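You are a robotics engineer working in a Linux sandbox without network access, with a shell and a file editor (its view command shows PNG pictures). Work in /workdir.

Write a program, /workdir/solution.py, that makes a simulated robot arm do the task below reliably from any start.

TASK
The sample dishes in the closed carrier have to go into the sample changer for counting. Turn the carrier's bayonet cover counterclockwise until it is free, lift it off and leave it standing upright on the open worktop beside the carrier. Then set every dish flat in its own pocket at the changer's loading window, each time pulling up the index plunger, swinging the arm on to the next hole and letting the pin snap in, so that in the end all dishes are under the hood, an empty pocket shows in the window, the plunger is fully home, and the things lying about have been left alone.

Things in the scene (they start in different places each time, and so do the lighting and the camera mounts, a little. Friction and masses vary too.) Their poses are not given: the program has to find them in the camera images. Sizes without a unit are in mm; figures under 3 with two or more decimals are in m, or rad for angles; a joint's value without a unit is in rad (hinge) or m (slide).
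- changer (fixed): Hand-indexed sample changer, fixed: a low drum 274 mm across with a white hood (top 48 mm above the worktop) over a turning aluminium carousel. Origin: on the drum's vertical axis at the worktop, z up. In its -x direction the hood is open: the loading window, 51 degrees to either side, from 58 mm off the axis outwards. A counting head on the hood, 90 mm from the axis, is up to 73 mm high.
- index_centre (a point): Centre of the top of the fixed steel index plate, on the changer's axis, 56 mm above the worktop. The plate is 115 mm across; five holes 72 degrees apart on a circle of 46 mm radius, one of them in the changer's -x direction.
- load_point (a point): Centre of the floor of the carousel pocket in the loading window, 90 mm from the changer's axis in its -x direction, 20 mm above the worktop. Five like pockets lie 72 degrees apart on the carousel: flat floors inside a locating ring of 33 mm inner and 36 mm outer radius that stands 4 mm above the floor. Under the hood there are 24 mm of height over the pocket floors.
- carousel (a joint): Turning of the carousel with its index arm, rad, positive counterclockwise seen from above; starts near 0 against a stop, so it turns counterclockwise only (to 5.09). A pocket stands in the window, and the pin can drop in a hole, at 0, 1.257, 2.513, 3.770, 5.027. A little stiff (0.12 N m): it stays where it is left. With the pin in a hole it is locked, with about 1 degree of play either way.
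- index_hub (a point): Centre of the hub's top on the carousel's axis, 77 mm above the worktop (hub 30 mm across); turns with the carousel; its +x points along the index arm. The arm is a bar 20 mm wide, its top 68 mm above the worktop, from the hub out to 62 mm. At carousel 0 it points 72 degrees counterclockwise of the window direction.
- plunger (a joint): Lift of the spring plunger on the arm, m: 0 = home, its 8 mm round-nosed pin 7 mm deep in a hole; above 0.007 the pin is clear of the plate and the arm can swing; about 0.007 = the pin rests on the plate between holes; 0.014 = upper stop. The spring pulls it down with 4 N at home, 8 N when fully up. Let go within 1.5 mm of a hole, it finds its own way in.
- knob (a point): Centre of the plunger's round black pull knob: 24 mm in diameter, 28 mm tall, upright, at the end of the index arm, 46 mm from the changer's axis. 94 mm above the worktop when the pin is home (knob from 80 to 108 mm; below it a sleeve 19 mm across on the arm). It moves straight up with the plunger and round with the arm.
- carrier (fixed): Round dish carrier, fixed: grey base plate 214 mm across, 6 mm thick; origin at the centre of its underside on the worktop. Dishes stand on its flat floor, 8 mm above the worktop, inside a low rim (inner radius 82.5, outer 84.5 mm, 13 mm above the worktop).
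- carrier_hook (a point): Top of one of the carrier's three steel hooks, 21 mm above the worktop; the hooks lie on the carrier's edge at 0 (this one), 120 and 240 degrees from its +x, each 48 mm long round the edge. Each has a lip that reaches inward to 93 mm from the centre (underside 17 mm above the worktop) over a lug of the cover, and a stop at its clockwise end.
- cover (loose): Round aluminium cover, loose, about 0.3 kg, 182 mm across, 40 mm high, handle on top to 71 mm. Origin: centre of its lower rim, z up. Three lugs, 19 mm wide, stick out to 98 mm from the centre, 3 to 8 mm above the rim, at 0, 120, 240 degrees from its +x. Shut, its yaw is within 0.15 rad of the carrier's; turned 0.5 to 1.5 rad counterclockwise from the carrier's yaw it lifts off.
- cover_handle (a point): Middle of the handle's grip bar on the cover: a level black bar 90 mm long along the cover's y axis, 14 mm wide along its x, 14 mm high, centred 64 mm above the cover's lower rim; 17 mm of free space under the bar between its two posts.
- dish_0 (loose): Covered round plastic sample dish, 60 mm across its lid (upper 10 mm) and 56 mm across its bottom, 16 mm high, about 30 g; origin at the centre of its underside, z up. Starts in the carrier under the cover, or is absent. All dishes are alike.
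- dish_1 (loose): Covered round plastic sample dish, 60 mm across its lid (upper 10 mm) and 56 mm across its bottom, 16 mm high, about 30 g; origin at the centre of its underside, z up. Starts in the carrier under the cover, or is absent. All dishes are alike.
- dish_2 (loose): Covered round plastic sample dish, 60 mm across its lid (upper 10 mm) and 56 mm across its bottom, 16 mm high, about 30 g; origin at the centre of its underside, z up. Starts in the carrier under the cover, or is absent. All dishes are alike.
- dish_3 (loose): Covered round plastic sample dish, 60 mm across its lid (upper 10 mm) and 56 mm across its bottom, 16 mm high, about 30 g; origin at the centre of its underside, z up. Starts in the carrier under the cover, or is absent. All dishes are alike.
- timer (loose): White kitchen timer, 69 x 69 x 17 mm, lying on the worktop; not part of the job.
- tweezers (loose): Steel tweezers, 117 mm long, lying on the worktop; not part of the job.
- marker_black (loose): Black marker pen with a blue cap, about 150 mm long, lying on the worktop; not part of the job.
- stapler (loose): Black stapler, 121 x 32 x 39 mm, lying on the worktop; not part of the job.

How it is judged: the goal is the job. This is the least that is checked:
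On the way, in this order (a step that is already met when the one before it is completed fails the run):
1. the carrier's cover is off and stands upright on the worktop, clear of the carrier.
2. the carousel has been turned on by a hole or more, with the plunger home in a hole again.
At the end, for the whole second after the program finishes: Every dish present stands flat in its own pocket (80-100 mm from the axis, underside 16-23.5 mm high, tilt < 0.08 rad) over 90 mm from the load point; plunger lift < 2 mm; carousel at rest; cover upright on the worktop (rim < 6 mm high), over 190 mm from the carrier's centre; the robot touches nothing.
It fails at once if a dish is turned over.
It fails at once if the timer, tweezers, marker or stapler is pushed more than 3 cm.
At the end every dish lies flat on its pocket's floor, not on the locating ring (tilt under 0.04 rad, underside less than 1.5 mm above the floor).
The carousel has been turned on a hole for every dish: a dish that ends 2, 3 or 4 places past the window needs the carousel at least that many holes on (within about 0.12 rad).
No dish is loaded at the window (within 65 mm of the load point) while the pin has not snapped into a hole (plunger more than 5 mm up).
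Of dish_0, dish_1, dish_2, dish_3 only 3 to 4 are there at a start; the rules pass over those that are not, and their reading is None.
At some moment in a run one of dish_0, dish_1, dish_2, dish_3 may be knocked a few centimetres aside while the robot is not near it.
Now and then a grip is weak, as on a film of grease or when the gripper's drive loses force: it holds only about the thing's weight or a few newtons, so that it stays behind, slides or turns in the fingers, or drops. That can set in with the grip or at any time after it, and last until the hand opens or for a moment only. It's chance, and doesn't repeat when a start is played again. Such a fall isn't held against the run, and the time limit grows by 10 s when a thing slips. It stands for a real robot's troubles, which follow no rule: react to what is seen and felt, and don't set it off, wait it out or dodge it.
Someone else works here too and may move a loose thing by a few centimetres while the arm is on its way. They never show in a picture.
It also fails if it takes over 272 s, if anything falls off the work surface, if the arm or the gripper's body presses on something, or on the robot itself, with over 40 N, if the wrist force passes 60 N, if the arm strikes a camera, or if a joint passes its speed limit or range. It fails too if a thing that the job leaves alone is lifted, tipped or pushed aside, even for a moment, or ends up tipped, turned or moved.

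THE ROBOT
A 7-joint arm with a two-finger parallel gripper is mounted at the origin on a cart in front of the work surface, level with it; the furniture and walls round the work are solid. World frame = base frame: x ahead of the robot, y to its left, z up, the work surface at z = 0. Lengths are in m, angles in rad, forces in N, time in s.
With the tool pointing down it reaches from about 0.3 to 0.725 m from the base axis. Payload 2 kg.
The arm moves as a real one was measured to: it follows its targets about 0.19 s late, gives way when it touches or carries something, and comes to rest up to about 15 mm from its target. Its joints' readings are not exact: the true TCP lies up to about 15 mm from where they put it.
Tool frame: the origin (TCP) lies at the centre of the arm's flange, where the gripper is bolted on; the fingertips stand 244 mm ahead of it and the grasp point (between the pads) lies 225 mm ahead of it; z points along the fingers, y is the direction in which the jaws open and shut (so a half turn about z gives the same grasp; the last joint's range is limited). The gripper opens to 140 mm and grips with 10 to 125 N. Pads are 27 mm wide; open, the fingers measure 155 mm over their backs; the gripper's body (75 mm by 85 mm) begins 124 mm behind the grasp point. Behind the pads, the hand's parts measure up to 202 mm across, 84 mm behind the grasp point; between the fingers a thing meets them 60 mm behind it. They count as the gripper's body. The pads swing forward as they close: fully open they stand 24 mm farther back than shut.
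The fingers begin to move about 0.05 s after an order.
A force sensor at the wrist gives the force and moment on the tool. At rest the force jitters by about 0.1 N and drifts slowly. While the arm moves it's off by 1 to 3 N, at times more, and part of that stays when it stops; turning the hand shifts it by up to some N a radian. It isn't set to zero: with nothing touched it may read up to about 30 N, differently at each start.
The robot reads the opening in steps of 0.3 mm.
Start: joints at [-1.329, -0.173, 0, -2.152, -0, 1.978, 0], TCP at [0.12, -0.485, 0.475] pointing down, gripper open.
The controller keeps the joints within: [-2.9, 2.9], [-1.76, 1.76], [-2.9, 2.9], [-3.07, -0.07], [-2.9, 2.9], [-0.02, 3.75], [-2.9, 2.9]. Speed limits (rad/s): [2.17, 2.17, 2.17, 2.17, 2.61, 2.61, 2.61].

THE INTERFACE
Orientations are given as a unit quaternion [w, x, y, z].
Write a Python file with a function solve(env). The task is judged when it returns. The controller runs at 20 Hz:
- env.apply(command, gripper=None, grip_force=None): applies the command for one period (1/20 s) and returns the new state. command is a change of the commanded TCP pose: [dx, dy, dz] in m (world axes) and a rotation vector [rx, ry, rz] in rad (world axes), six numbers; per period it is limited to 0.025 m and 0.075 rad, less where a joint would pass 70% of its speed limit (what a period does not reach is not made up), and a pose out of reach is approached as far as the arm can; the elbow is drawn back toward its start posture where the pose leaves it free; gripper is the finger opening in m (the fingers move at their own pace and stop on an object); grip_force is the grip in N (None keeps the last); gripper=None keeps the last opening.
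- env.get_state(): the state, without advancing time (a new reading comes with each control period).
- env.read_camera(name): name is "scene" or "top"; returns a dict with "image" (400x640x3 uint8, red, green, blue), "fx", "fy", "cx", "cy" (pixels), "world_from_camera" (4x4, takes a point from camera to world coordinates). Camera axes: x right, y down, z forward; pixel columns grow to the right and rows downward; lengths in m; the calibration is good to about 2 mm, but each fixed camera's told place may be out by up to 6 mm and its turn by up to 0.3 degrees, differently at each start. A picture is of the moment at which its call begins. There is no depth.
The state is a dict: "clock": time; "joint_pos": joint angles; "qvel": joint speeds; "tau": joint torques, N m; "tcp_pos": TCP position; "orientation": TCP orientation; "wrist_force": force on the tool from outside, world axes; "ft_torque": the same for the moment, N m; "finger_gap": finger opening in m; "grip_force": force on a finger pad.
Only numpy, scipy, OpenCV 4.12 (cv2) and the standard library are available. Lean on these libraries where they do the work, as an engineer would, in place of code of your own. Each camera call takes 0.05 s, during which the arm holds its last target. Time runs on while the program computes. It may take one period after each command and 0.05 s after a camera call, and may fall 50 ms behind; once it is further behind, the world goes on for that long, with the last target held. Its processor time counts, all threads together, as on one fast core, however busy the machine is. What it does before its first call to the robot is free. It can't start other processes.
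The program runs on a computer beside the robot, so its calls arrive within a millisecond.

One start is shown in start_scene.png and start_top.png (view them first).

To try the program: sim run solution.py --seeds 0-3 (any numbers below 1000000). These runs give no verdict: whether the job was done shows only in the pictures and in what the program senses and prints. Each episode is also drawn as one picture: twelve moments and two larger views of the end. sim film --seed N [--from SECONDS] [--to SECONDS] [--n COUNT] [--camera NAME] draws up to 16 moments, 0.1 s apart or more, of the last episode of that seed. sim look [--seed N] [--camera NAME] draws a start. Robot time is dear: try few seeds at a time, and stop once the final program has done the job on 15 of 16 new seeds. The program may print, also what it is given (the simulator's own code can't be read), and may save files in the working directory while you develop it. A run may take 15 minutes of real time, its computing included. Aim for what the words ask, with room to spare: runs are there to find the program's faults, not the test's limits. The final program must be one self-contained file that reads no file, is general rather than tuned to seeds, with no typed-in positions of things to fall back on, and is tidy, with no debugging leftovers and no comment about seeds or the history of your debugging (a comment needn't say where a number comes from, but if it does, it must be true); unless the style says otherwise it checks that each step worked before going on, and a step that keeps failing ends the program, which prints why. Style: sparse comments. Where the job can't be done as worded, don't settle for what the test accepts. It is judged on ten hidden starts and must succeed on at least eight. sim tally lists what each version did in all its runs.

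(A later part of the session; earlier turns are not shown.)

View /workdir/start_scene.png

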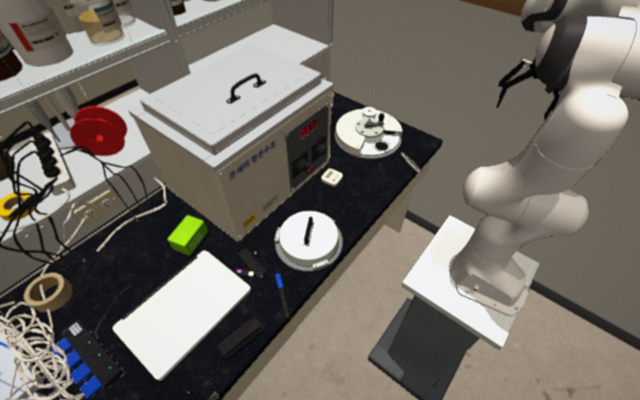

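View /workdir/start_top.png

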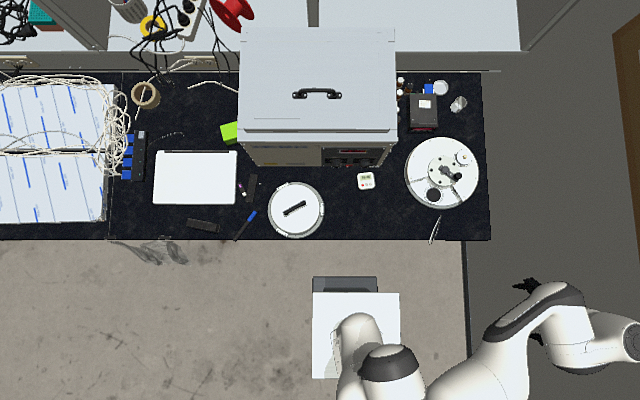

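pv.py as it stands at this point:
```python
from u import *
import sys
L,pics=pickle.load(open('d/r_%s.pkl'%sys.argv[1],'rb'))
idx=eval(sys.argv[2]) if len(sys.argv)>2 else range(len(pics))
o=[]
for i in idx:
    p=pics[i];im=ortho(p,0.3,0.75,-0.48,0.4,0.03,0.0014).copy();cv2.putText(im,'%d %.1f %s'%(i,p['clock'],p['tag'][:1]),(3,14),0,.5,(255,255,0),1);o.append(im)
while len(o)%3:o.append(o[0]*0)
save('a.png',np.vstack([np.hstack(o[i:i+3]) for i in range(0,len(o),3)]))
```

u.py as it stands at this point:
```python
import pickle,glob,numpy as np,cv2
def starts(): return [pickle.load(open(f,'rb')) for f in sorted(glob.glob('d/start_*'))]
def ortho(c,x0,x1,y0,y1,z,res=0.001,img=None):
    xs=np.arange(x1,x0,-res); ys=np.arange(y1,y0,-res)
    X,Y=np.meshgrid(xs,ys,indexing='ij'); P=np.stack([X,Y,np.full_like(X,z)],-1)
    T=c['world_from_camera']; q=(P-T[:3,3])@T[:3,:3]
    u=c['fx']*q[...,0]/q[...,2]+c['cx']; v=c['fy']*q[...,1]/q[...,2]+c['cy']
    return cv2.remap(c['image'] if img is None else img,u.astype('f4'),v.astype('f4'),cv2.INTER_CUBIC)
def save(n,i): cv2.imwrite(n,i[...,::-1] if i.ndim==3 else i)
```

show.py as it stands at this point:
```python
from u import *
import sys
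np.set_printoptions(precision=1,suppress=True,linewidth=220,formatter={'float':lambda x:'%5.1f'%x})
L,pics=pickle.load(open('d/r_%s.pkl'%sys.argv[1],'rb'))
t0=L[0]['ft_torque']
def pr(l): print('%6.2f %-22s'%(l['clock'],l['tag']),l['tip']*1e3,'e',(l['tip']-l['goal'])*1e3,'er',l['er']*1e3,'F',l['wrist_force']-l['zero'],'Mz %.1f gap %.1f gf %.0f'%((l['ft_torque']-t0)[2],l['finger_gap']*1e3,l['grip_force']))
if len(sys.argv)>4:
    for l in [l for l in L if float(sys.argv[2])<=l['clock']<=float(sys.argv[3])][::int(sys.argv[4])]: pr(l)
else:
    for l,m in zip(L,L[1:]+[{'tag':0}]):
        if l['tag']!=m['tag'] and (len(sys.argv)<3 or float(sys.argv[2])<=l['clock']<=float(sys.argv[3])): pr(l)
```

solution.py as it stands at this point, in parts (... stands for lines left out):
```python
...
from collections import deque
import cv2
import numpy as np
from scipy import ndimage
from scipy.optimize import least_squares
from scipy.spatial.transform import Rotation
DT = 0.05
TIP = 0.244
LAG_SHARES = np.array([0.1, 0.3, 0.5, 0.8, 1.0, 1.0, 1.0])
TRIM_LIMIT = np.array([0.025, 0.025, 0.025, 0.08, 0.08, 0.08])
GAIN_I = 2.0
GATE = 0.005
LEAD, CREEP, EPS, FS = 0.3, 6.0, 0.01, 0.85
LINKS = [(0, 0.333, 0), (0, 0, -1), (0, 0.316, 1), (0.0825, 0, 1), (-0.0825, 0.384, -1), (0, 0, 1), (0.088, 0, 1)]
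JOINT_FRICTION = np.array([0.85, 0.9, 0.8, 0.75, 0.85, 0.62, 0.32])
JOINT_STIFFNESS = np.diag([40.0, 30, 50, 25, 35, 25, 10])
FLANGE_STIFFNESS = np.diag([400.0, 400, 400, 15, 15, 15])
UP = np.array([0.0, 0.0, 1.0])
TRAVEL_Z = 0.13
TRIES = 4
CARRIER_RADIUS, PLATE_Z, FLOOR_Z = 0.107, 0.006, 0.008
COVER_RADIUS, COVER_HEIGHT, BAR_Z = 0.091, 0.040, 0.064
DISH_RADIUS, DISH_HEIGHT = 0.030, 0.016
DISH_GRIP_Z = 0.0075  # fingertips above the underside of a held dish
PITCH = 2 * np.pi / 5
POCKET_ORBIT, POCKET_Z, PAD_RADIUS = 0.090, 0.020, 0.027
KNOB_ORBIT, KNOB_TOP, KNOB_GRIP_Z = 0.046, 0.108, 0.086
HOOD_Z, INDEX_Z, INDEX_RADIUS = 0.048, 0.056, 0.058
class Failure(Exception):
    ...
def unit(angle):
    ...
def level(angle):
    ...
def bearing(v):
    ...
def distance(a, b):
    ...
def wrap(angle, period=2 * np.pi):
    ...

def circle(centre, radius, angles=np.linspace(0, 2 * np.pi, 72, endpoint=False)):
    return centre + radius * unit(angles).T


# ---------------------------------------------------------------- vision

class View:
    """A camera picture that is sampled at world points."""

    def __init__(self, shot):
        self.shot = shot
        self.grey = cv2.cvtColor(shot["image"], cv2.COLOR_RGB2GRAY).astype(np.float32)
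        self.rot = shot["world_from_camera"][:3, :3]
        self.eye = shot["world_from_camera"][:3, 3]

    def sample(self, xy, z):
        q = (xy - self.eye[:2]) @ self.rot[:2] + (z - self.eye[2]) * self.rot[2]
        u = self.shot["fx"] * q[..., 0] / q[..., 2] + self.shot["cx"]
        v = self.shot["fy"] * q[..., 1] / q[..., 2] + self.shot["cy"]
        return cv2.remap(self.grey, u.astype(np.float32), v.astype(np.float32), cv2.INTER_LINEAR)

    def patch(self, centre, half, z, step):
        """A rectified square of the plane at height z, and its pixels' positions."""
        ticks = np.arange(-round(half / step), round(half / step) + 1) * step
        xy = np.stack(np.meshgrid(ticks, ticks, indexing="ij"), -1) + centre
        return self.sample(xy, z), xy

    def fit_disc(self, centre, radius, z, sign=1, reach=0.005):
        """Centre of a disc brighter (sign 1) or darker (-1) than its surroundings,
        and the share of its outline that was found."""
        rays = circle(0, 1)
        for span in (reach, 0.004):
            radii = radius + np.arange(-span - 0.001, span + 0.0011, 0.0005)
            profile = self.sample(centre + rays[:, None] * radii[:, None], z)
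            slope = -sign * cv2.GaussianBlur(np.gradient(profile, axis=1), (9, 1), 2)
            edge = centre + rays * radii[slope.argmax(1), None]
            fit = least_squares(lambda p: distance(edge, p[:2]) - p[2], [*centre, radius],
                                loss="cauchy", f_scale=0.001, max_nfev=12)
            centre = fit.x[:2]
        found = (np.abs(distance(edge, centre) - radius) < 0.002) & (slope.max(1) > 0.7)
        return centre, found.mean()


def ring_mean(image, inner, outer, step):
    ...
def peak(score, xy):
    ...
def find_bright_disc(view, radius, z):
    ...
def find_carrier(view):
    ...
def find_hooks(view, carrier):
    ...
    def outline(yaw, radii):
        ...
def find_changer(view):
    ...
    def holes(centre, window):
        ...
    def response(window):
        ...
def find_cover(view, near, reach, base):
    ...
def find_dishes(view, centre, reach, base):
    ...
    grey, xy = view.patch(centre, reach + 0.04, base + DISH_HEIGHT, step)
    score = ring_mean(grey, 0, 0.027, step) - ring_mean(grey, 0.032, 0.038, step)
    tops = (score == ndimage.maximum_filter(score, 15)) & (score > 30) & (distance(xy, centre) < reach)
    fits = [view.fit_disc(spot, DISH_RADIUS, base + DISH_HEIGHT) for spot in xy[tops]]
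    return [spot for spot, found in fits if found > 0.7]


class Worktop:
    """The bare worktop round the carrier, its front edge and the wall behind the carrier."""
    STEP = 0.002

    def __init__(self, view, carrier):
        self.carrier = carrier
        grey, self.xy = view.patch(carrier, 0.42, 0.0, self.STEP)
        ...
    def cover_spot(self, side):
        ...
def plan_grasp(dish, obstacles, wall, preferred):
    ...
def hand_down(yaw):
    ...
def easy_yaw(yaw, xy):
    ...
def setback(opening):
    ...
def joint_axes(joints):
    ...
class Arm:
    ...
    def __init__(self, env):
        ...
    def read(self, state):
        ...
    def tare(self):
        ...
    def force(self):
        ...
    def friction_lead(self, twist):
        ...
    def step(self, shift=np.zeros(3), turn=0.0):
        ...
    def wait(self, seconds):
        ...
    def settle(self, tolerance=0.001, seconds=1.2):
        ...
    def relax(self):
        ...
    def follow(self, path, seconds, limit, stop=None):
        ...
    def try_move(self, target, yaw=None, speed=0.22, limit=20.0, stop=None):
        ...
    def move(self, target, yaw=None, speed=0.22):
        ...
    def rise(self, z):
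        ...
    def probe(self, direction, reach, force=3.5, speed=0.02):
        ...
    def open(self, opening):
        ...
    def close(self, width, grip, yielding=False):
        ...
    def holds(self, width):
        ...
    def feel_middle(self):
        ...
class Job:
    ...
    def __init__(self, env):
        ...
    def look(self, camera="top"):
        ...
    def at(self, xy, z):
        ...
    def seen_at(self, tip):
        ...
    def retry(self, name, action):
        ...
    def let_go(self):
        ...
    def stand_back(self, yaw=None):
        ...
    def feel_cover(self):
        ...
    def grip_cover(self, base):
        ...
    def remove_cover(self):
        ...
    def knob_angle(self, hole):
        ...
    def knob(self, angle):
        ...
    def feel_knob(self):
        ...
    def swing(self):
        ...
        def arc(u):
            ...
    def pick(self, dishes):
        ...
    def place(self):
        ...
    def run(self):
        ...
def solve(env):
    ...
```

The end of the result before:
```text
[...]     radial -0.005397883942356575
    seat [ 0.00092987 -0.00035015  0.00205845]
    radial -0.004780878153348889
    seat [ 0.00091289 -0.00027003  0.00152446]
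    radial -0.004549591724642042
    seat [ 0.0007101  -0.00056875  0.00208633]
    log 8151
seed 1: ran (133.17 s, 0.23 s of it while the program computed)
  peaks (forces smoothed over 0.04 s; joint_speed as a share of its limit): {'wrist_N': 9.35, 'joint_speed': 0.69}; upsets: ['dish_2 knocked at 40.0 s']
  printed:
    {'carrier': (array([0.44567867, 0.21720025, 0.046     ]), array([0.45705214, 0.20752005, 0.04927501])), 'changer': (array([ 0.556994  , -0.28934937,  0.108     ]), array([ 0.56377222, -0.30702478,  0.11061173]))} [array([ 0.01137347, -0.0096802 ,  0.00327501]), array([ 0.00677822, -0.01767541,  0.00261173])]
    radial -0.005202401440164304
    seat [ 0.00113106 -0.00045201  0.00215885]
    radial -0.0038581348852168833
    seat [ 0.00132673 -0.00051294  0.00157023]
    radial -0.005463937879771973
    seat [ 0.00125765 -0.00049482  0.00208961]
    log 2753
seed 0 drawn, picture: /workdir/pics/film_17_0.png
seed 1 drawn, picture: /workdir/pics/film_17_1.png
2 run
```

```bash
cd /workdir; python3 pv.py 8151; cat > pk.py <<'E'
from u import *
import sys
from solution import *
o=[]
for k in sys.argv[1:]:
  L,pics=pickle.load(open('d/r_%s.pkl'%k,'rb'))
  a,w=find_changer(View(pics[0]));p0=a+0.09*unit(w)
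  for p in pics[2:]:
    if p['name']=='top' and p['tag'] and 'stand_back' in ''.join(p['tag']):
        v=View(p);im=ortho(p,p0[0]-.07,p0[0]+.0699,p0[1]-.07,p0[1]+.0699,0.036,0.0005).copy();cv2.circle(im,(140,140),60,(255,0,0),1);o.append(im[:280,:280])
        d,f=v.fit_disc(p0,0.03,0.036,-1,0.008);e,g=v.fit_disc(p0,PAD_RADIUS,POCKET_Z,-1)
        R=np.array([unit(w),unit(w+np.pi/2)])
        print(k,p['clock'],'dish',(R@(d-p0)*1e3).round(1),round(f,2),'pad',(R@(e-p0)*1e3).round(1),round(g,2))
while len(o)%7:o.append(o[0]*0)
save('b.png',np.vstack([np.hstack(o[i:i+7]) for i in range(0,len(o),7)]))
E
python3 pk.py 8151 2753; python3 show.py 8151 53 74;  python3 show.py 2753 18 22 3
```

View /workdir/a.png

View /workdir/b.png

```text
8151 41.675 dish [ 5.9 -2.8] 0.06 pad [ 0.3 -2.3] 1.0
8151 58.275 dish [-0.9  0.3] 0.42 pad [-1.  -3.3] 0.69
8151 71.325 dish [ 5.6 -3.2] 0.06 pad [ 0.2 -2.5] 1.0
8151 90.675 dish [ 1.1 -1.1] 0.57 pad [ 0.7 -3.2] 0.82
8151 103.475 dish [ 5.3 -2. ] 0.01 pad [ 0.3 -1.2] 0.99
8151 119.575 dish [ 1.2 -1.1] 0.56 pad [ 0.8 -2. ] 0.78
8151 132.175 dish [ 5.  -1.5] 0.04 pad [ 0.2 -0.4] 1.0
8151 149.125 dish [ 1.  -0.5] 0.51 pad [ 0.9 -1.4] 0.75
8151 160.275 dish [ 5.6 -2. ] 0.01 pad [ 0.3 -1. ] 0.99
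2753 47.2167 dish [ 1.9 -4.5] 0.11 pad [-0.3 -0.2] 1.0
2753 63.5167 dish [-4.  -5.8] 0.39 pad [ 1.2 -1.1] 0.71
2753 74.9667 dish [ 2. -5.] 0.04 pad [-0.3 -0.7] 1.0
2753 91.1167 dish [-3.6 -5.4] 0.38 pad [ 0.8 -1.6] 0.67
2753 102.9167 dish [ 2.  -5.1] 0.08 pad [-0.3 -0.7] 1.0
2753 119.2667 dish [-3.7 -5.1] 0.36 pad [ 0.4 -1.9] 0.72
2753 131.6667 dish [ 2.1 -4.9] 0.07 pad [-0.2 -0.7] 1.0
 53.48 place:653/probe        [528.8 -250.8  44.6] e [ -5.3   6.3  -0.4] er [ -6.1  -5.4  -1.8] F [ -2.9   3.0   1.9] Mz -0.1 gap 57.5 gf 20
 53.77 place:658/move         [528.5 -250.3  41.5] e [  1.9  -1.5   6.4] er [ -0.9  -4.3   1.2] F [  2.8  -2.7  -1.4] Mz -0.0 gap 57.5 gf 20
 54.42 place:659/settle       [526.5 -248.6  35.5] e [ -0.1   0.2   0.5] er [ -1.5  -0.7   0.4] F [  3.1  -2.4  -1.1] Mz -0.0 gap 57.5 gf 20
 55.33 place:661/probe        [528.0 -249.5  28.7] e [  1.5  -0.7   7.2] er [  0.9   3.0  -0.2] F [ -1.0  -0.4   4.5] Mz -0.0 gap 57.5 gf 21
 55.48 place:663/open         [527.8 -249.1  27.2] e [ -0.3   0.4  -1.5] er [  0.0   2.3  -0.5] F [  0.0  -0.3   0.0] Mz -0.0 gap 73.6 gf 0
 56.52 place:664/rise         [530.6 -250.2 125.0] e [  2.6  -0.7  -7.8] er [  1.9   6.0  -1.3] F [  0.5  -0.7   1.3] Mz -0.1 gap 73.9 gf 0
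 58.23 stand_back:482/move    [415.3  -4.5 131.7] e [  4.4  -7.3  -1.2] er [  3.7  -8.9  -3.2] F [ -1.0   1.1  -1.1] Mz -0.1 gap 73.9 gf 0
 60.52 swing:594/move         [537.7 -328.3 132.0] e [ -3.8   4.0  -0.7] er [  9.3   4.2  35.4] F [ -1.8  -3.8   0.1] Mz -0.2 gap 49.9 gf 0
 61.17 swing:596/try_move     [542.0 -332.6  97.3] e [  0.5  -0.3   8.6] er [  3.0  -0.9   3.3] F [ -1.0   0.5  -1.3] Mz -0.2 gap 49.9 gf 0
 62.38 swing:598/settle       [542.6 -332.6  88.4] e [  1.1  -0.3  -0.2] er [ -0.2   1.8   0.7] F [ -0.0   0.6  -0.3] Mz -0.2 gap 49.9 gf 0
 63.08 swing:600/close        [542.0 -331.9  88.8] e [  0.5   0.4   0.2] er [ -1.6   0.2  -3.0] F [ -0.2   0.4   0.2] Mz -0.1 gap 20.9 gf 51
 63.42 swing:603/try_move     [542.1 -331.9  89.1] e [  0.5   0.4 -10.6] er [ -0.0  -0.5  -3.5] F [  0.5   0.1  -4.6] Mz -0.1 gap 20.9 gf 50
 64.03 swing:604/settle       [542.1 -332.0  95.2] e [  0.5   0.3  -4.4] er [ -0.2   1.3  -2.4] F [  1.0   0.2  -6.2] Mz -0.1 gap 20.9 gf 50
 66.42 swing:610/follow       [585.6 -359.7  98.5] e [ -3.0   0.2  -1.2] er [ -1.3  -2.5  32.1] F [  3.7  -4.1  -7.5] Mz -0.4 gap 20.9 gf 50
 67.62 swing:612/settle       [587.3 -359.8  98.8] e [ -1.3   0.1  -0.8] er [  2.0  -3.5  -1.7] F [  2.7  -2.7  -7.5] Mz -0.4 gap 20.9 gf 50
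 68.33 swing:613/probe        [587.3 -359.7  92.2] e [ -1.3   0.2   6.5] er [ -0.6  -6.2  -1.4] F [  2.2  -3.5  -5.1] Mz -0.4 gap 20.9 gf 50
 68.53 swing:614/open         [590.8 -361.4  92.4] e [  2.2  -1.5   6.8] er [  1.5   5.1  -1.3] F [  2.8  -3.5   0.4] Mz -0.2 gap 49.6 gf 0
 69.22 swing:615/rise         [592.3 -363.6 133.3] e [  3.7  -3.7   0.7] er [  9.5  11.1   0.5] F [ -0.5   0.1   0.6] Mz -0.2 gap 49.9 gf 0
 71.28 stand_back:482/move    [418.6  -5.7 141.4] e [  7.7  -8.4   8.5] er [  2.1   1.7 -11.4] F [ -0.8   1.6  -1.0] Mz -0.2 gap 49.9 gf 0
 18.02 feel_cover:515/move    [456.2 207.6  50.1] e [ -0.9   0.1  -1.7] er [  0.2  -2.1 223.4] F [ -0.4   0.7   0.1] Mz -0.2 gap 120.1 gf 0
 18.17 feel_cover:515/move    [456.5 207.8  50.8] e [ -0.5   0.3  -1.3] er [ -0.7  -1.1 238.6] F [ -1.1   0.6   0.4] Mz -0.2 gap 120.1 gf 0
 18.32 feel_cover:515/move    [456.7 207.9  51.2] e [ -0.4   0.4  -1.2] er [ -1.5  -0.6 239.5] F [  0.0   1.6  -0.5] Mz -0.2 gap 120.1 gf 0
 18.47 feel_cover:515/move    [456.9 208.1  51.5] e [ -0.1   0.6  -1.2] er [ -2.0  -0.2 226.2] F [ -1.2   0.9   0.8] Mz -0.2 gap 120.1 gf 0
 18.62 feel_cover:515/move    [457.2 208.3  51.8] e [  0.2   0.8  -1.1] er [ -2.6   0.2 199.6] F [ -1.4   1.6   0.1] Mz -0.2 gap 120.1 gf 0
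 18.77 feel_cover:515/move    [457.5 208.4  52.3] e [  0.4   0.9  -0.8] er [ -3.3   1.1 161.2] F [ -2.2   1.9   0.4] Mz -0.2 gap 120.1 gf 0
 18.92 feel_cover:515/move    [457.6 208.5  52.6] e [  0.6   1.0  -0.6] er [ -3.7   1.7 113.4] F [ -2.2   0.8   0.2] Mz -0.1 gap 120.1 gf 0
 19.07 feel_cover:515/move    [457.6 208.7  52.6] e [  0.5   1.2  -0.6] er [ -3.7   1.8  59.0] F [ -2.7   0.6  -0.5] Mz -0.1 gap 120.1 gf 0
 19.22 grip_cover:519/open    [457.4 209.0  52.6] e [  0.4   1.4  -0.6] er [ -3.6   1.9  11.7] F [ -2.3   0.9  -0.0] Mz -0.1 gap 110.0 gf 0
 19.37 grip_cover:519/open    [457.6 208.6  52.6] e [  0.6   1.1  -0.6] er [ -1.5   2.9   4.9] F [ -2.1   0.8  -0.2] Mz -0.1 gap 72.7 gf 0
 19.52 grip_cover:521/try_move [457.9 208.2  52.7] e [  0.9   0.7  -0.8] er [ -1.5   3.0  -7.7] F [  0.1   0.2   0.1] Mz -0.1 gap 49.9 gf 0
 19.67 grip_cover:521/try_move [457.9 207.8  53.2] e [  1.6   0.7  -3.1] er [ -1.4   3.0  -8.1] F [ -0.4   0.2   0.0] Mz -0.1 gap 49.9 gf 0
 19.82 grip_cover:523/settle  [457.1 207.4  55.3] e [  1.1   0.4  -2.0] er [ -0.8   1.8  -8.2] F [  0.3  -0.0  -0.1] Mz -0.1 gap 49.9 gf 0
 19.97 grip_cover:523/settle  [457.0 207.4  57.3] e [  1.0   0.3   0.0] er [ -1.0   2.4  -8.1] F [  0.2   0.5   0.3] Mz -0.1 gap 49.9 gf 0
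 20.12 grip_cover:523/settle  [457.0 207.4  57.4] e [  0.9   0.3   0.2] er [ -1.0   2.3  -8.1] F [ -0.1   0.5  -0.1] Mz -0.1 gap 49.9 gf 0
 20.27 grip_cover:523/settle  [456.7 207.2  57.3] e [  0.7   0.2   0.1] er [ -0.6   1.5  -6.9] F [  0.1   0.5  -0.2] Mz -0.1 gap 49.9 gf 0
 20.42 grip_cover:525/close   [456.7 207.2  57.3] e [  0.6   0.2   0.1] er [ -0.6   1.5  -5.1] F [  0.1  -0.0  -0.1] Mz -0.1 gap 40.1 gf 0
 20.57 grip_cover:525/close   [456.7 207.2  57.4] e [  0.7   0.2   0.1] er [ -0.6   1.5  -3.8] F [ -0.0  -0.4   0.0] Mz -0.1 gap 25.3 gf 0
 20.72 grip_cover:525/close   [456.7 207.2  57.7] e [  0.7   0.1   0.4] er [ -0.4   1.1  -2.1] F [  0.1  -2.0   0.4] Mz 0.0 gap 11.7 gf 47
 20.87 grip_cover:525/close   [456.8 207.2  57.8] e [  0.8   0.2   0.5] er [ -0.5   1.2  -2.0] F [ -0.7  -0.5   1.6] Mz -0.2 gap 8.8 gf 109
 21.02 grip_cover:525/close   [456.8 207.2  57.8] e [  0.8   0.2   0.5] er [ -0.5   1.2  -2.0] F [ -0.8  -0.4   1.6] Mz -0.1 gap 8.8 gf 109
 21.17 remove_cover:532/follow [456.8 207.2  57.8] e [ -0.3  -0.3   0.5] er [ -0.5   1.2   3.1] F [ -0.8  -0.1   1.5] Mz -0.1 gap 8.8 gf 109
 21.32 remove_cover:532/follow [456.8 207.2  57.8] e [ -0.2  -0.3   0.6] er [ -0.5   1.2  28.7] F [ -0.7  -1.1   0.9] Mz -0.2 gap 8.8 gf 108
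 21.47 remove_cover:532/follow [456.8 207.2  57.8] e [ -0.2  -0.3   0.6] er [ -0.5   1.2  58.8] F [ -0.3  -1.0   0.6] Mz -0.2 gap 8.8 gf 108
 21.62 remove_cover:532/follow [456.8 207.2  57.8] e [ -0.2  -0.3   0.6] er [ -0.5   1.2  83.8] F [ -0.7  -1.0   0.5] Mz -0.2 gap 8.8 gf 108
 21.77 remove_cover:532/follow [456.8 207.2  57.8] e [ -0.2  -0.3   0.6] er [ -0.6   1.2 104.8] F [  0.1  -1.4   0.5] Mz -0.2 gap 8.8 gf 108
 21.92 remove_cover:532/follow [457.2 206.9  58.0] e [  0.2  -0.7   0.7] er [ -0.7   1.5 133.9] F [ -1.9  -0.3   1.0] Mz -1.2 gap 8.8 gf 109
```

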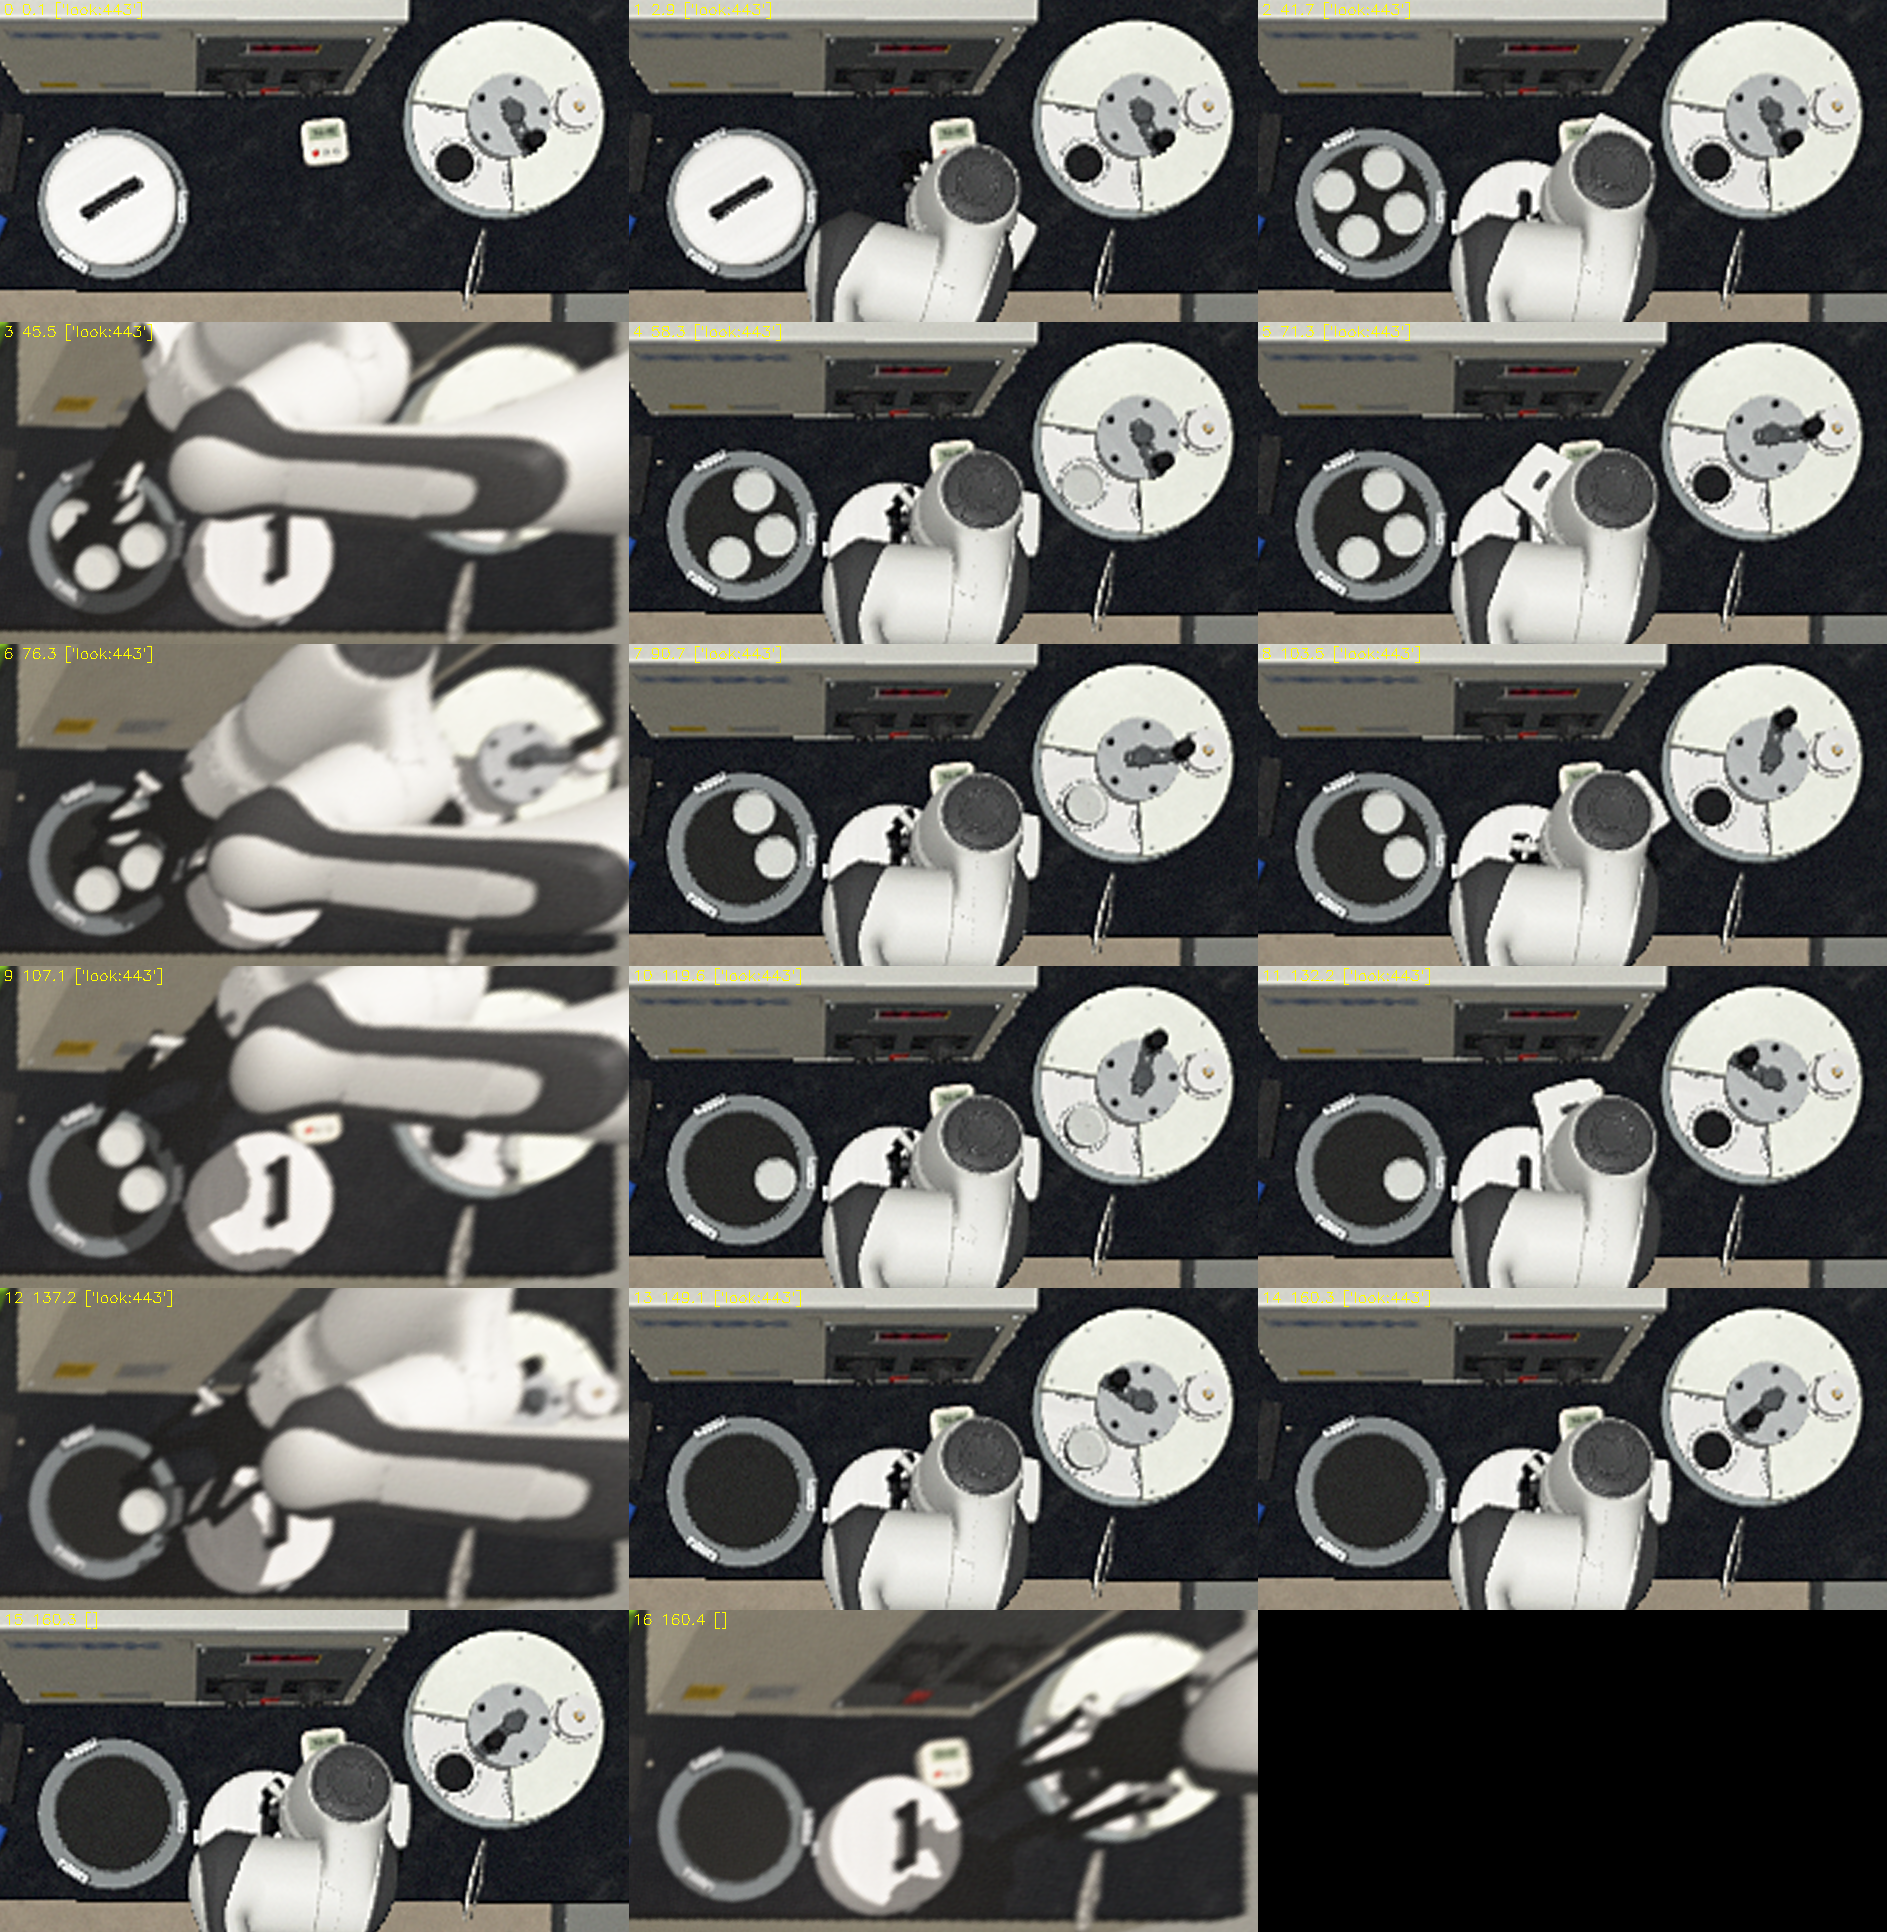

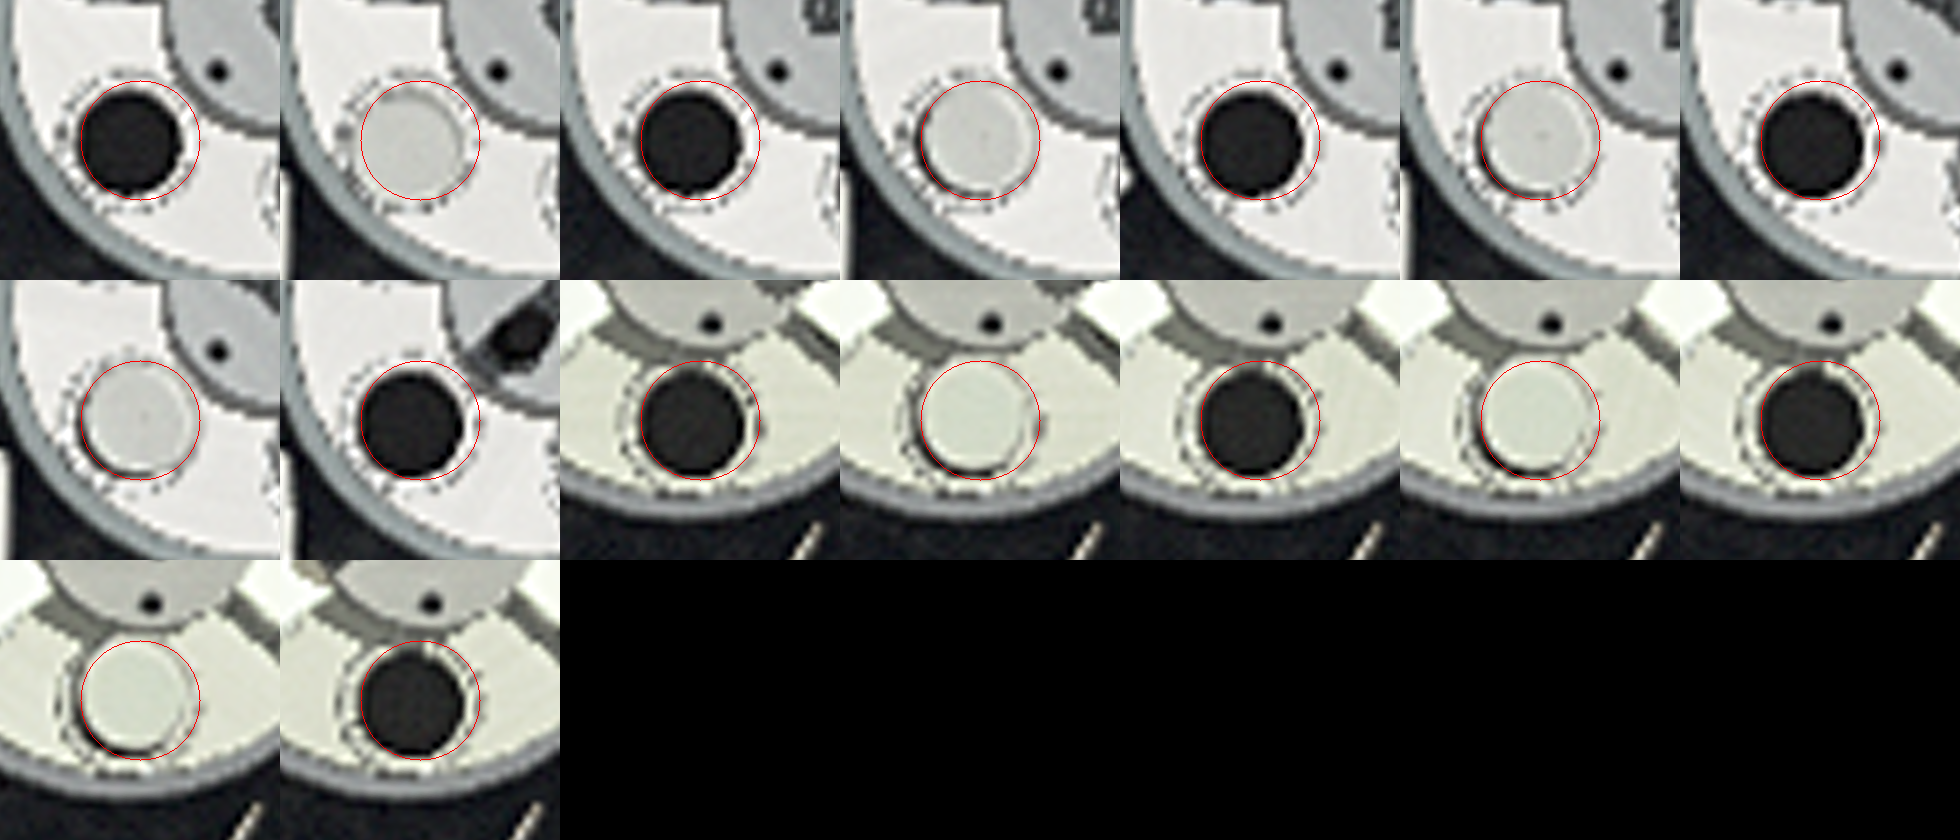

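```bash
cd /workdir; python3 - <<'E'
s=open('solution.py').read()
a=s.index("class View:"); b=s.index("    def fit_disc")
s=s[:a]+'''class View:
    """A camera picture that is sampled at world points."""

    def __init__(self, shot):
        self.shot = shot
        self.rgb = shot["image"].astype(np.float32)
        self.grey = cv2.cvtColor(self.rgb, cv2.COLOR_RGB2GRAY)
        self.rot = shot["world_from_camera"][:3, :3]
        self.eye = shot["world_from_camera"][:3, 3]

    def sample(self, xy, z, colour=False):
        q = (xy - self.eye[:2]) @ self.rot[:2] + (z - self.eye[2]) * self.rot[2]
        u = self.shot["fx"] * q[..., 0] / q[..., 2] + self.shot["cx"]
        v = self.shot["fy"] * q[..., 1] / q[..., 2] + self.shot["cy"]
        return cv2.remap(self.rgb if colour else self.grey, u.astype(np.float32), v.astype(np.float32),
                         cv2.INTER_LINEAR)

    def patch(self, centre, half, z, step, colour=False):
        """A rectified square of the plane at height z, and its pixels' positions."""
        ticks = np.arange(-round(half / step), round(half / step) + 1) * step
        xy = np.stack(np.meshgrid(ticks, ticks, indexing="ij"), -1) + centre
        return self.sample(xy, z, colour), xy

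'''+s[b:]
s=s.replace('''class Worktop:''','''def match_dish(view, before, colour, centre, reach, base, step):
    """For each spot, how well a dish at height base explains what changed since `before` (at most 1)."""
    now, xy = view.patch(centre, reach + 0.04, base + DISH_HEIGHT, step, colour=True)
    changed = np.minimum(distance(now, before.sample(xy, base + DISH_HEIGHT, colour=True)) / 40, 1)
    unlike = np.minimum(distance(now, colour) / 40, 1)
    n = round(0.04 / step)
    grid = np.moveaxis(np.mgrid[-n:n + 1, -n:n + 1], 0, -1) * step
    slant = (view.eye[:2] - centre) / (view.eye[2] - base)
    top = distance(grid, 0) < DISH_RADIUS
    outline = top | (distance(grid, 0.010 * slant) < DISH_RADIUS) | (distance(grid, DISH_HEIGHT * slant) < 0.028)
    score = (cv2.filter2D(changed.astype(np.float32), -1, outline / outline.sum())
             - cv2.filter2D(unlike.astype(np.float32), -1, top / outline.sum()))
    return np.where(distance(xy, centre) < reach, score, -1), xy


class Worktop:''')
open('solution.py','w').write(s)
E
cat > pk.py <<'E'
from u import *
import sys,time
from solution import *
o=[]
for k in sys.argv[1:]:
  L,pics=pickle.load(open('d/r_%s.pkl'%k,'rb'))
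  a,w=find_changer(View(pics[0]))[:2];p0=a+0.09*unit(w);R=np.array([unit(w),unit(w+np.pi/2)])
  for p in pics[1:]:
    if p['name']=='top' and p['tag'] and 'stand_back' in ''.join(p['tag']):
        v=View(p);e,g=v.fit_disc(p0,PAD_RADIUS,POCKET_Z,-1)
        c=np.median(v.patch(p0,0.012,0.036,0.002,True)[0],axis=(0,1))
        if c.mean()<90: B=v;pad=e;print(k,'  pad',(R@(e-p0)*1e3).round(1),round(g,2));continue
        t=time.time();sc,xy=match_dish(v,B,c,pad,0.04,POCKET_Z,0.0007);d=peak(sc,xy)
        print(k,p['clock'],'dish',(R@(d-pad)*1e3).round(1),sc.max().round(2),c,round(time.time()-t,3))
        im=ortho(p,d[0]-.07,d[0]+.0699,d[1]-.07,d[1]+.0699,0.036,0.0005).copy();im=np.clip((im.astype(float)-np.mean(c))*2.5+150,0,255).astype('u1')
        for an in np.arange(0,6.28,.26): cv2.circle(im,(int(140.5+60*np.cos(an)),int(140.5+60*np.sin(an))),1,(255,0,0),-1)
        o.append(im[:280,:280])
while len(o)%7:o.append(o[0]*0)
save('b.png',np.vstack([np.hstack(o[i:i+7]) for i in range(0,len(o),7)]))
E
python3 pk.py 8151 2753; python3 show.py 2753 21.8 24 2
```

View /workdir/b.png

```text
8151   pad [ 0.1 -0. ] 1.0
8151   pad [ 0.3 -2.3] 1.0
8151 58.275 dish [5.9 0.3] 0.65 [201.0586  202.47852 196.49219] 0.013
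8151   pad [ 0.2 -2.4] 1.0
8151 90.675 dish [-4.1  1.8] 0.61 [201.24805 202.93555 196.56934] 0.012
8151   pad [ 0.2 -1.2] 1.0
8151 119.575 dish [-4.5  0.3] 0.63 [201.70312 203.38086 197.05957] 0.011
8151   pad [ 0.2 -0.4] 1.0
8151 149.125 dish [-3.5  1.3] 0.64 [202.28516 203.6914  197.50781] 0.013
8151   pad [ 0.3 -1. ] 1.0
2753   pad [-0.1 -0. ] 0.94
2753   pad [-0.3 -0.2] 1.0
2753 63.5167 dish [-4.9  1.4] 0.67 [210.21875 217.69336 200.14648] 0.013
2753   pad [-0.2 -0.7] 1.0
2753 91.1167 dish [-4.9  1.4] 0.65 [210.57812 218.12695 200.70312] 0.012
2753   pad [-0.2 -0.7] 1.0
2753 119.2667 dish [-4.9  0.7] 0.65 [211.4375  218.69727 201.125  ] 0.012
2753   pad [-0.2 -0.7] 1.0
 21.82 remove_cover:532/follow [456.9 207.0  57.8] e [ -0.1  -0.5   0.5] er [ -0.5   1.2 111.6] F [  1.1  -0.8   0.4] Mz -0.3 gap 8.8 gf 108
 21.92 remove_cover:532/follow [457.2 206.9  58.0] e [  0.2  -0.7   0.7] er [ -0.7   1.5 133.9] F [ -1.9  -0.3   1.0] Mz -1.2 gap 8.8 gf 109
 22.02 remove_cover:532/follow [457.2 206.9  57.9] e [  0.2  -0.7   0.7] er [ -0.7   1.4 167.8] F [ -1.5  -0.1   0.2] Mz -2.1 gap 8.8 gf 111
 22.12 remove_cover:532/follow [457.2 206.8  57.9] e [  0.2  -0.7   0.7] er [ -0.8   1.4 198.2] F [ -1.1   1.1   0.9] Mz -2.8 gap 8.8 gf 117
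 22.22 remove_cover:532/follow [457.3 206.8  57.9] e [  0.2  -0.7   0.7] er [ -1.6   0.9 219.8] F [ -1.2   0.8   2.1] Mz -3.5 gap 8.8 gf 128
 22.32 remove_cover:532/follow [457.3 206.8  58.0] e [  0.2  -0.8   0.7] er [ -2.8  -0.0 232.7] F [ -1.6   0.8   1.8] Mz -4.2 gap 8.8 gf 140
 22.42 remove_cover:532/follow [457.6 206.3  58.2] e [  0.6  -1.2   0.9] er [ -0.9   1.1 211.7] F [ -1.0  -1.3   0.3] Mz -0.2 gap 8.5 gf 112
 22.52 remove_cover:532/follow [457.2 207.0  58.0] e [  0.2  -0.6   0.7] er [  0.5   1.4 111.2] F [ -2.1  -2.5   2.2] Mz -0.1 gap 8.5 gf 112
 22.62 remove_cover:532/follow [457.9 206.8  58.1] e [  0.8  -0.7   0.8] er [ -0.2   1.6  76.2] F [ -2.7  -1.1   3.3] Mz -1.4 gap 8.5 gf 113
 22.72 remove_cover:532/follow [457.8 206.9  58.1] e [  0.8  -0.7   0.8] er [ -0.6   1.3  97.3] F [ -3.1  -1.5   2.7] Mz -2.1 gap 8.5 gf 116
 22.82 remove_cover:532/follow [457.8 206.9  58.1] e [  0.8  -0.6   0.8] er [ -0.6   1.3 116.8] F [ -2.7  -1.4   3.3] Mz -2.6 gap 8.5 gf 119
 22.92 remove_cover:532/follow [457.8 206.9  58.1] e [  0.8  -0.7   0.8] er [ -0.6   1.3 123.0] F [ -2.7  -0.8   3.8] Mz -3.1 gap 8.5 gf 125
 23.02 remove_cover:532/follow [457.8 206.9  58.1] e [  0.8  -0.7   0.8] er [ -0.6   1.3 118.9] F [ -3.4  -0.3   4.2] Mz -3.5 gap 8.5 gf 132
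 23.12 remove_cover:532/follow [457.8 206.9  58.1] e [  0.8  -0.7   0.8] er [ -0.8   1.2 108.6] F [ -3.8  -0.4   3.9] Mz -3.8 gap 8.5 gf 138
 23.22 remove_cover:532/follow [457.8 206.9  58.1] e [  0.8  -0.7   0.8] er [ -1.0   1.1  95.5] F [ -2.5  -0.8   4.5] Mz -3.9 gap 8.5 gf 140
 23.32 remove_cover:534/wait  [457.8 206.9  58.1] e [  0.8  -0.6   0.8] er [ -1.0   1.1  78.2] F [ -3.1  -0.9   4.2] Mz -3.7 gap 8.5 gf 137
 23.42 remove_cover:534/wait  [457.7 207.3  58.1] e [  0.6  -0.2   0.8] er [  0.4   1.7   2.9] F [ -2.3  -2.1   2.7] Mz -0.0 gap 8.5 gf 112
 23.52 remove_cover:534/wait  [457.3 208.1  58.1] e [  0.3   0.5   0.8] er [  0.3   1.7 -49.8] F [ -1.8  -2.5   3.1] Mz -0.0 gap 8.5 gf 112
 23.62 remove_cover:538/try_move [457.2 208.2  58.1] e [  0.2   0.7   0.5] er [  0.3   1.7 -56.3] F [  0.4   0.0   0.4] Mz -0.0 gap 8.5 gf 112
 23.72 remove_cover:538/try_move [457.2 208.2  58.1] e [  0.2   0.7  -2.0] er [  0.3   1.6 -54.3] F [  1.1   0.4  -0.7] Mz 0.1 gap 8.5 gf 112
 23.82 remove_cover:538/try_move [457.3 208.1  58.4] e [  0.3   0.6  -6.3] er [  0.6   0.9 -49.7] F [  2.3  -0.4  -3.1] Mz 0.2 gap 8.5 gf 112
 23.92 remove_cover:538/try_move [456.7 207.6  58.9] e [ -0.4   0.0 -11.8] er [  2.2  -2.6 -43.9] F [  2.0  -0.4  -4.6] Mz 0.1 gap 8.5 gf 112
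```

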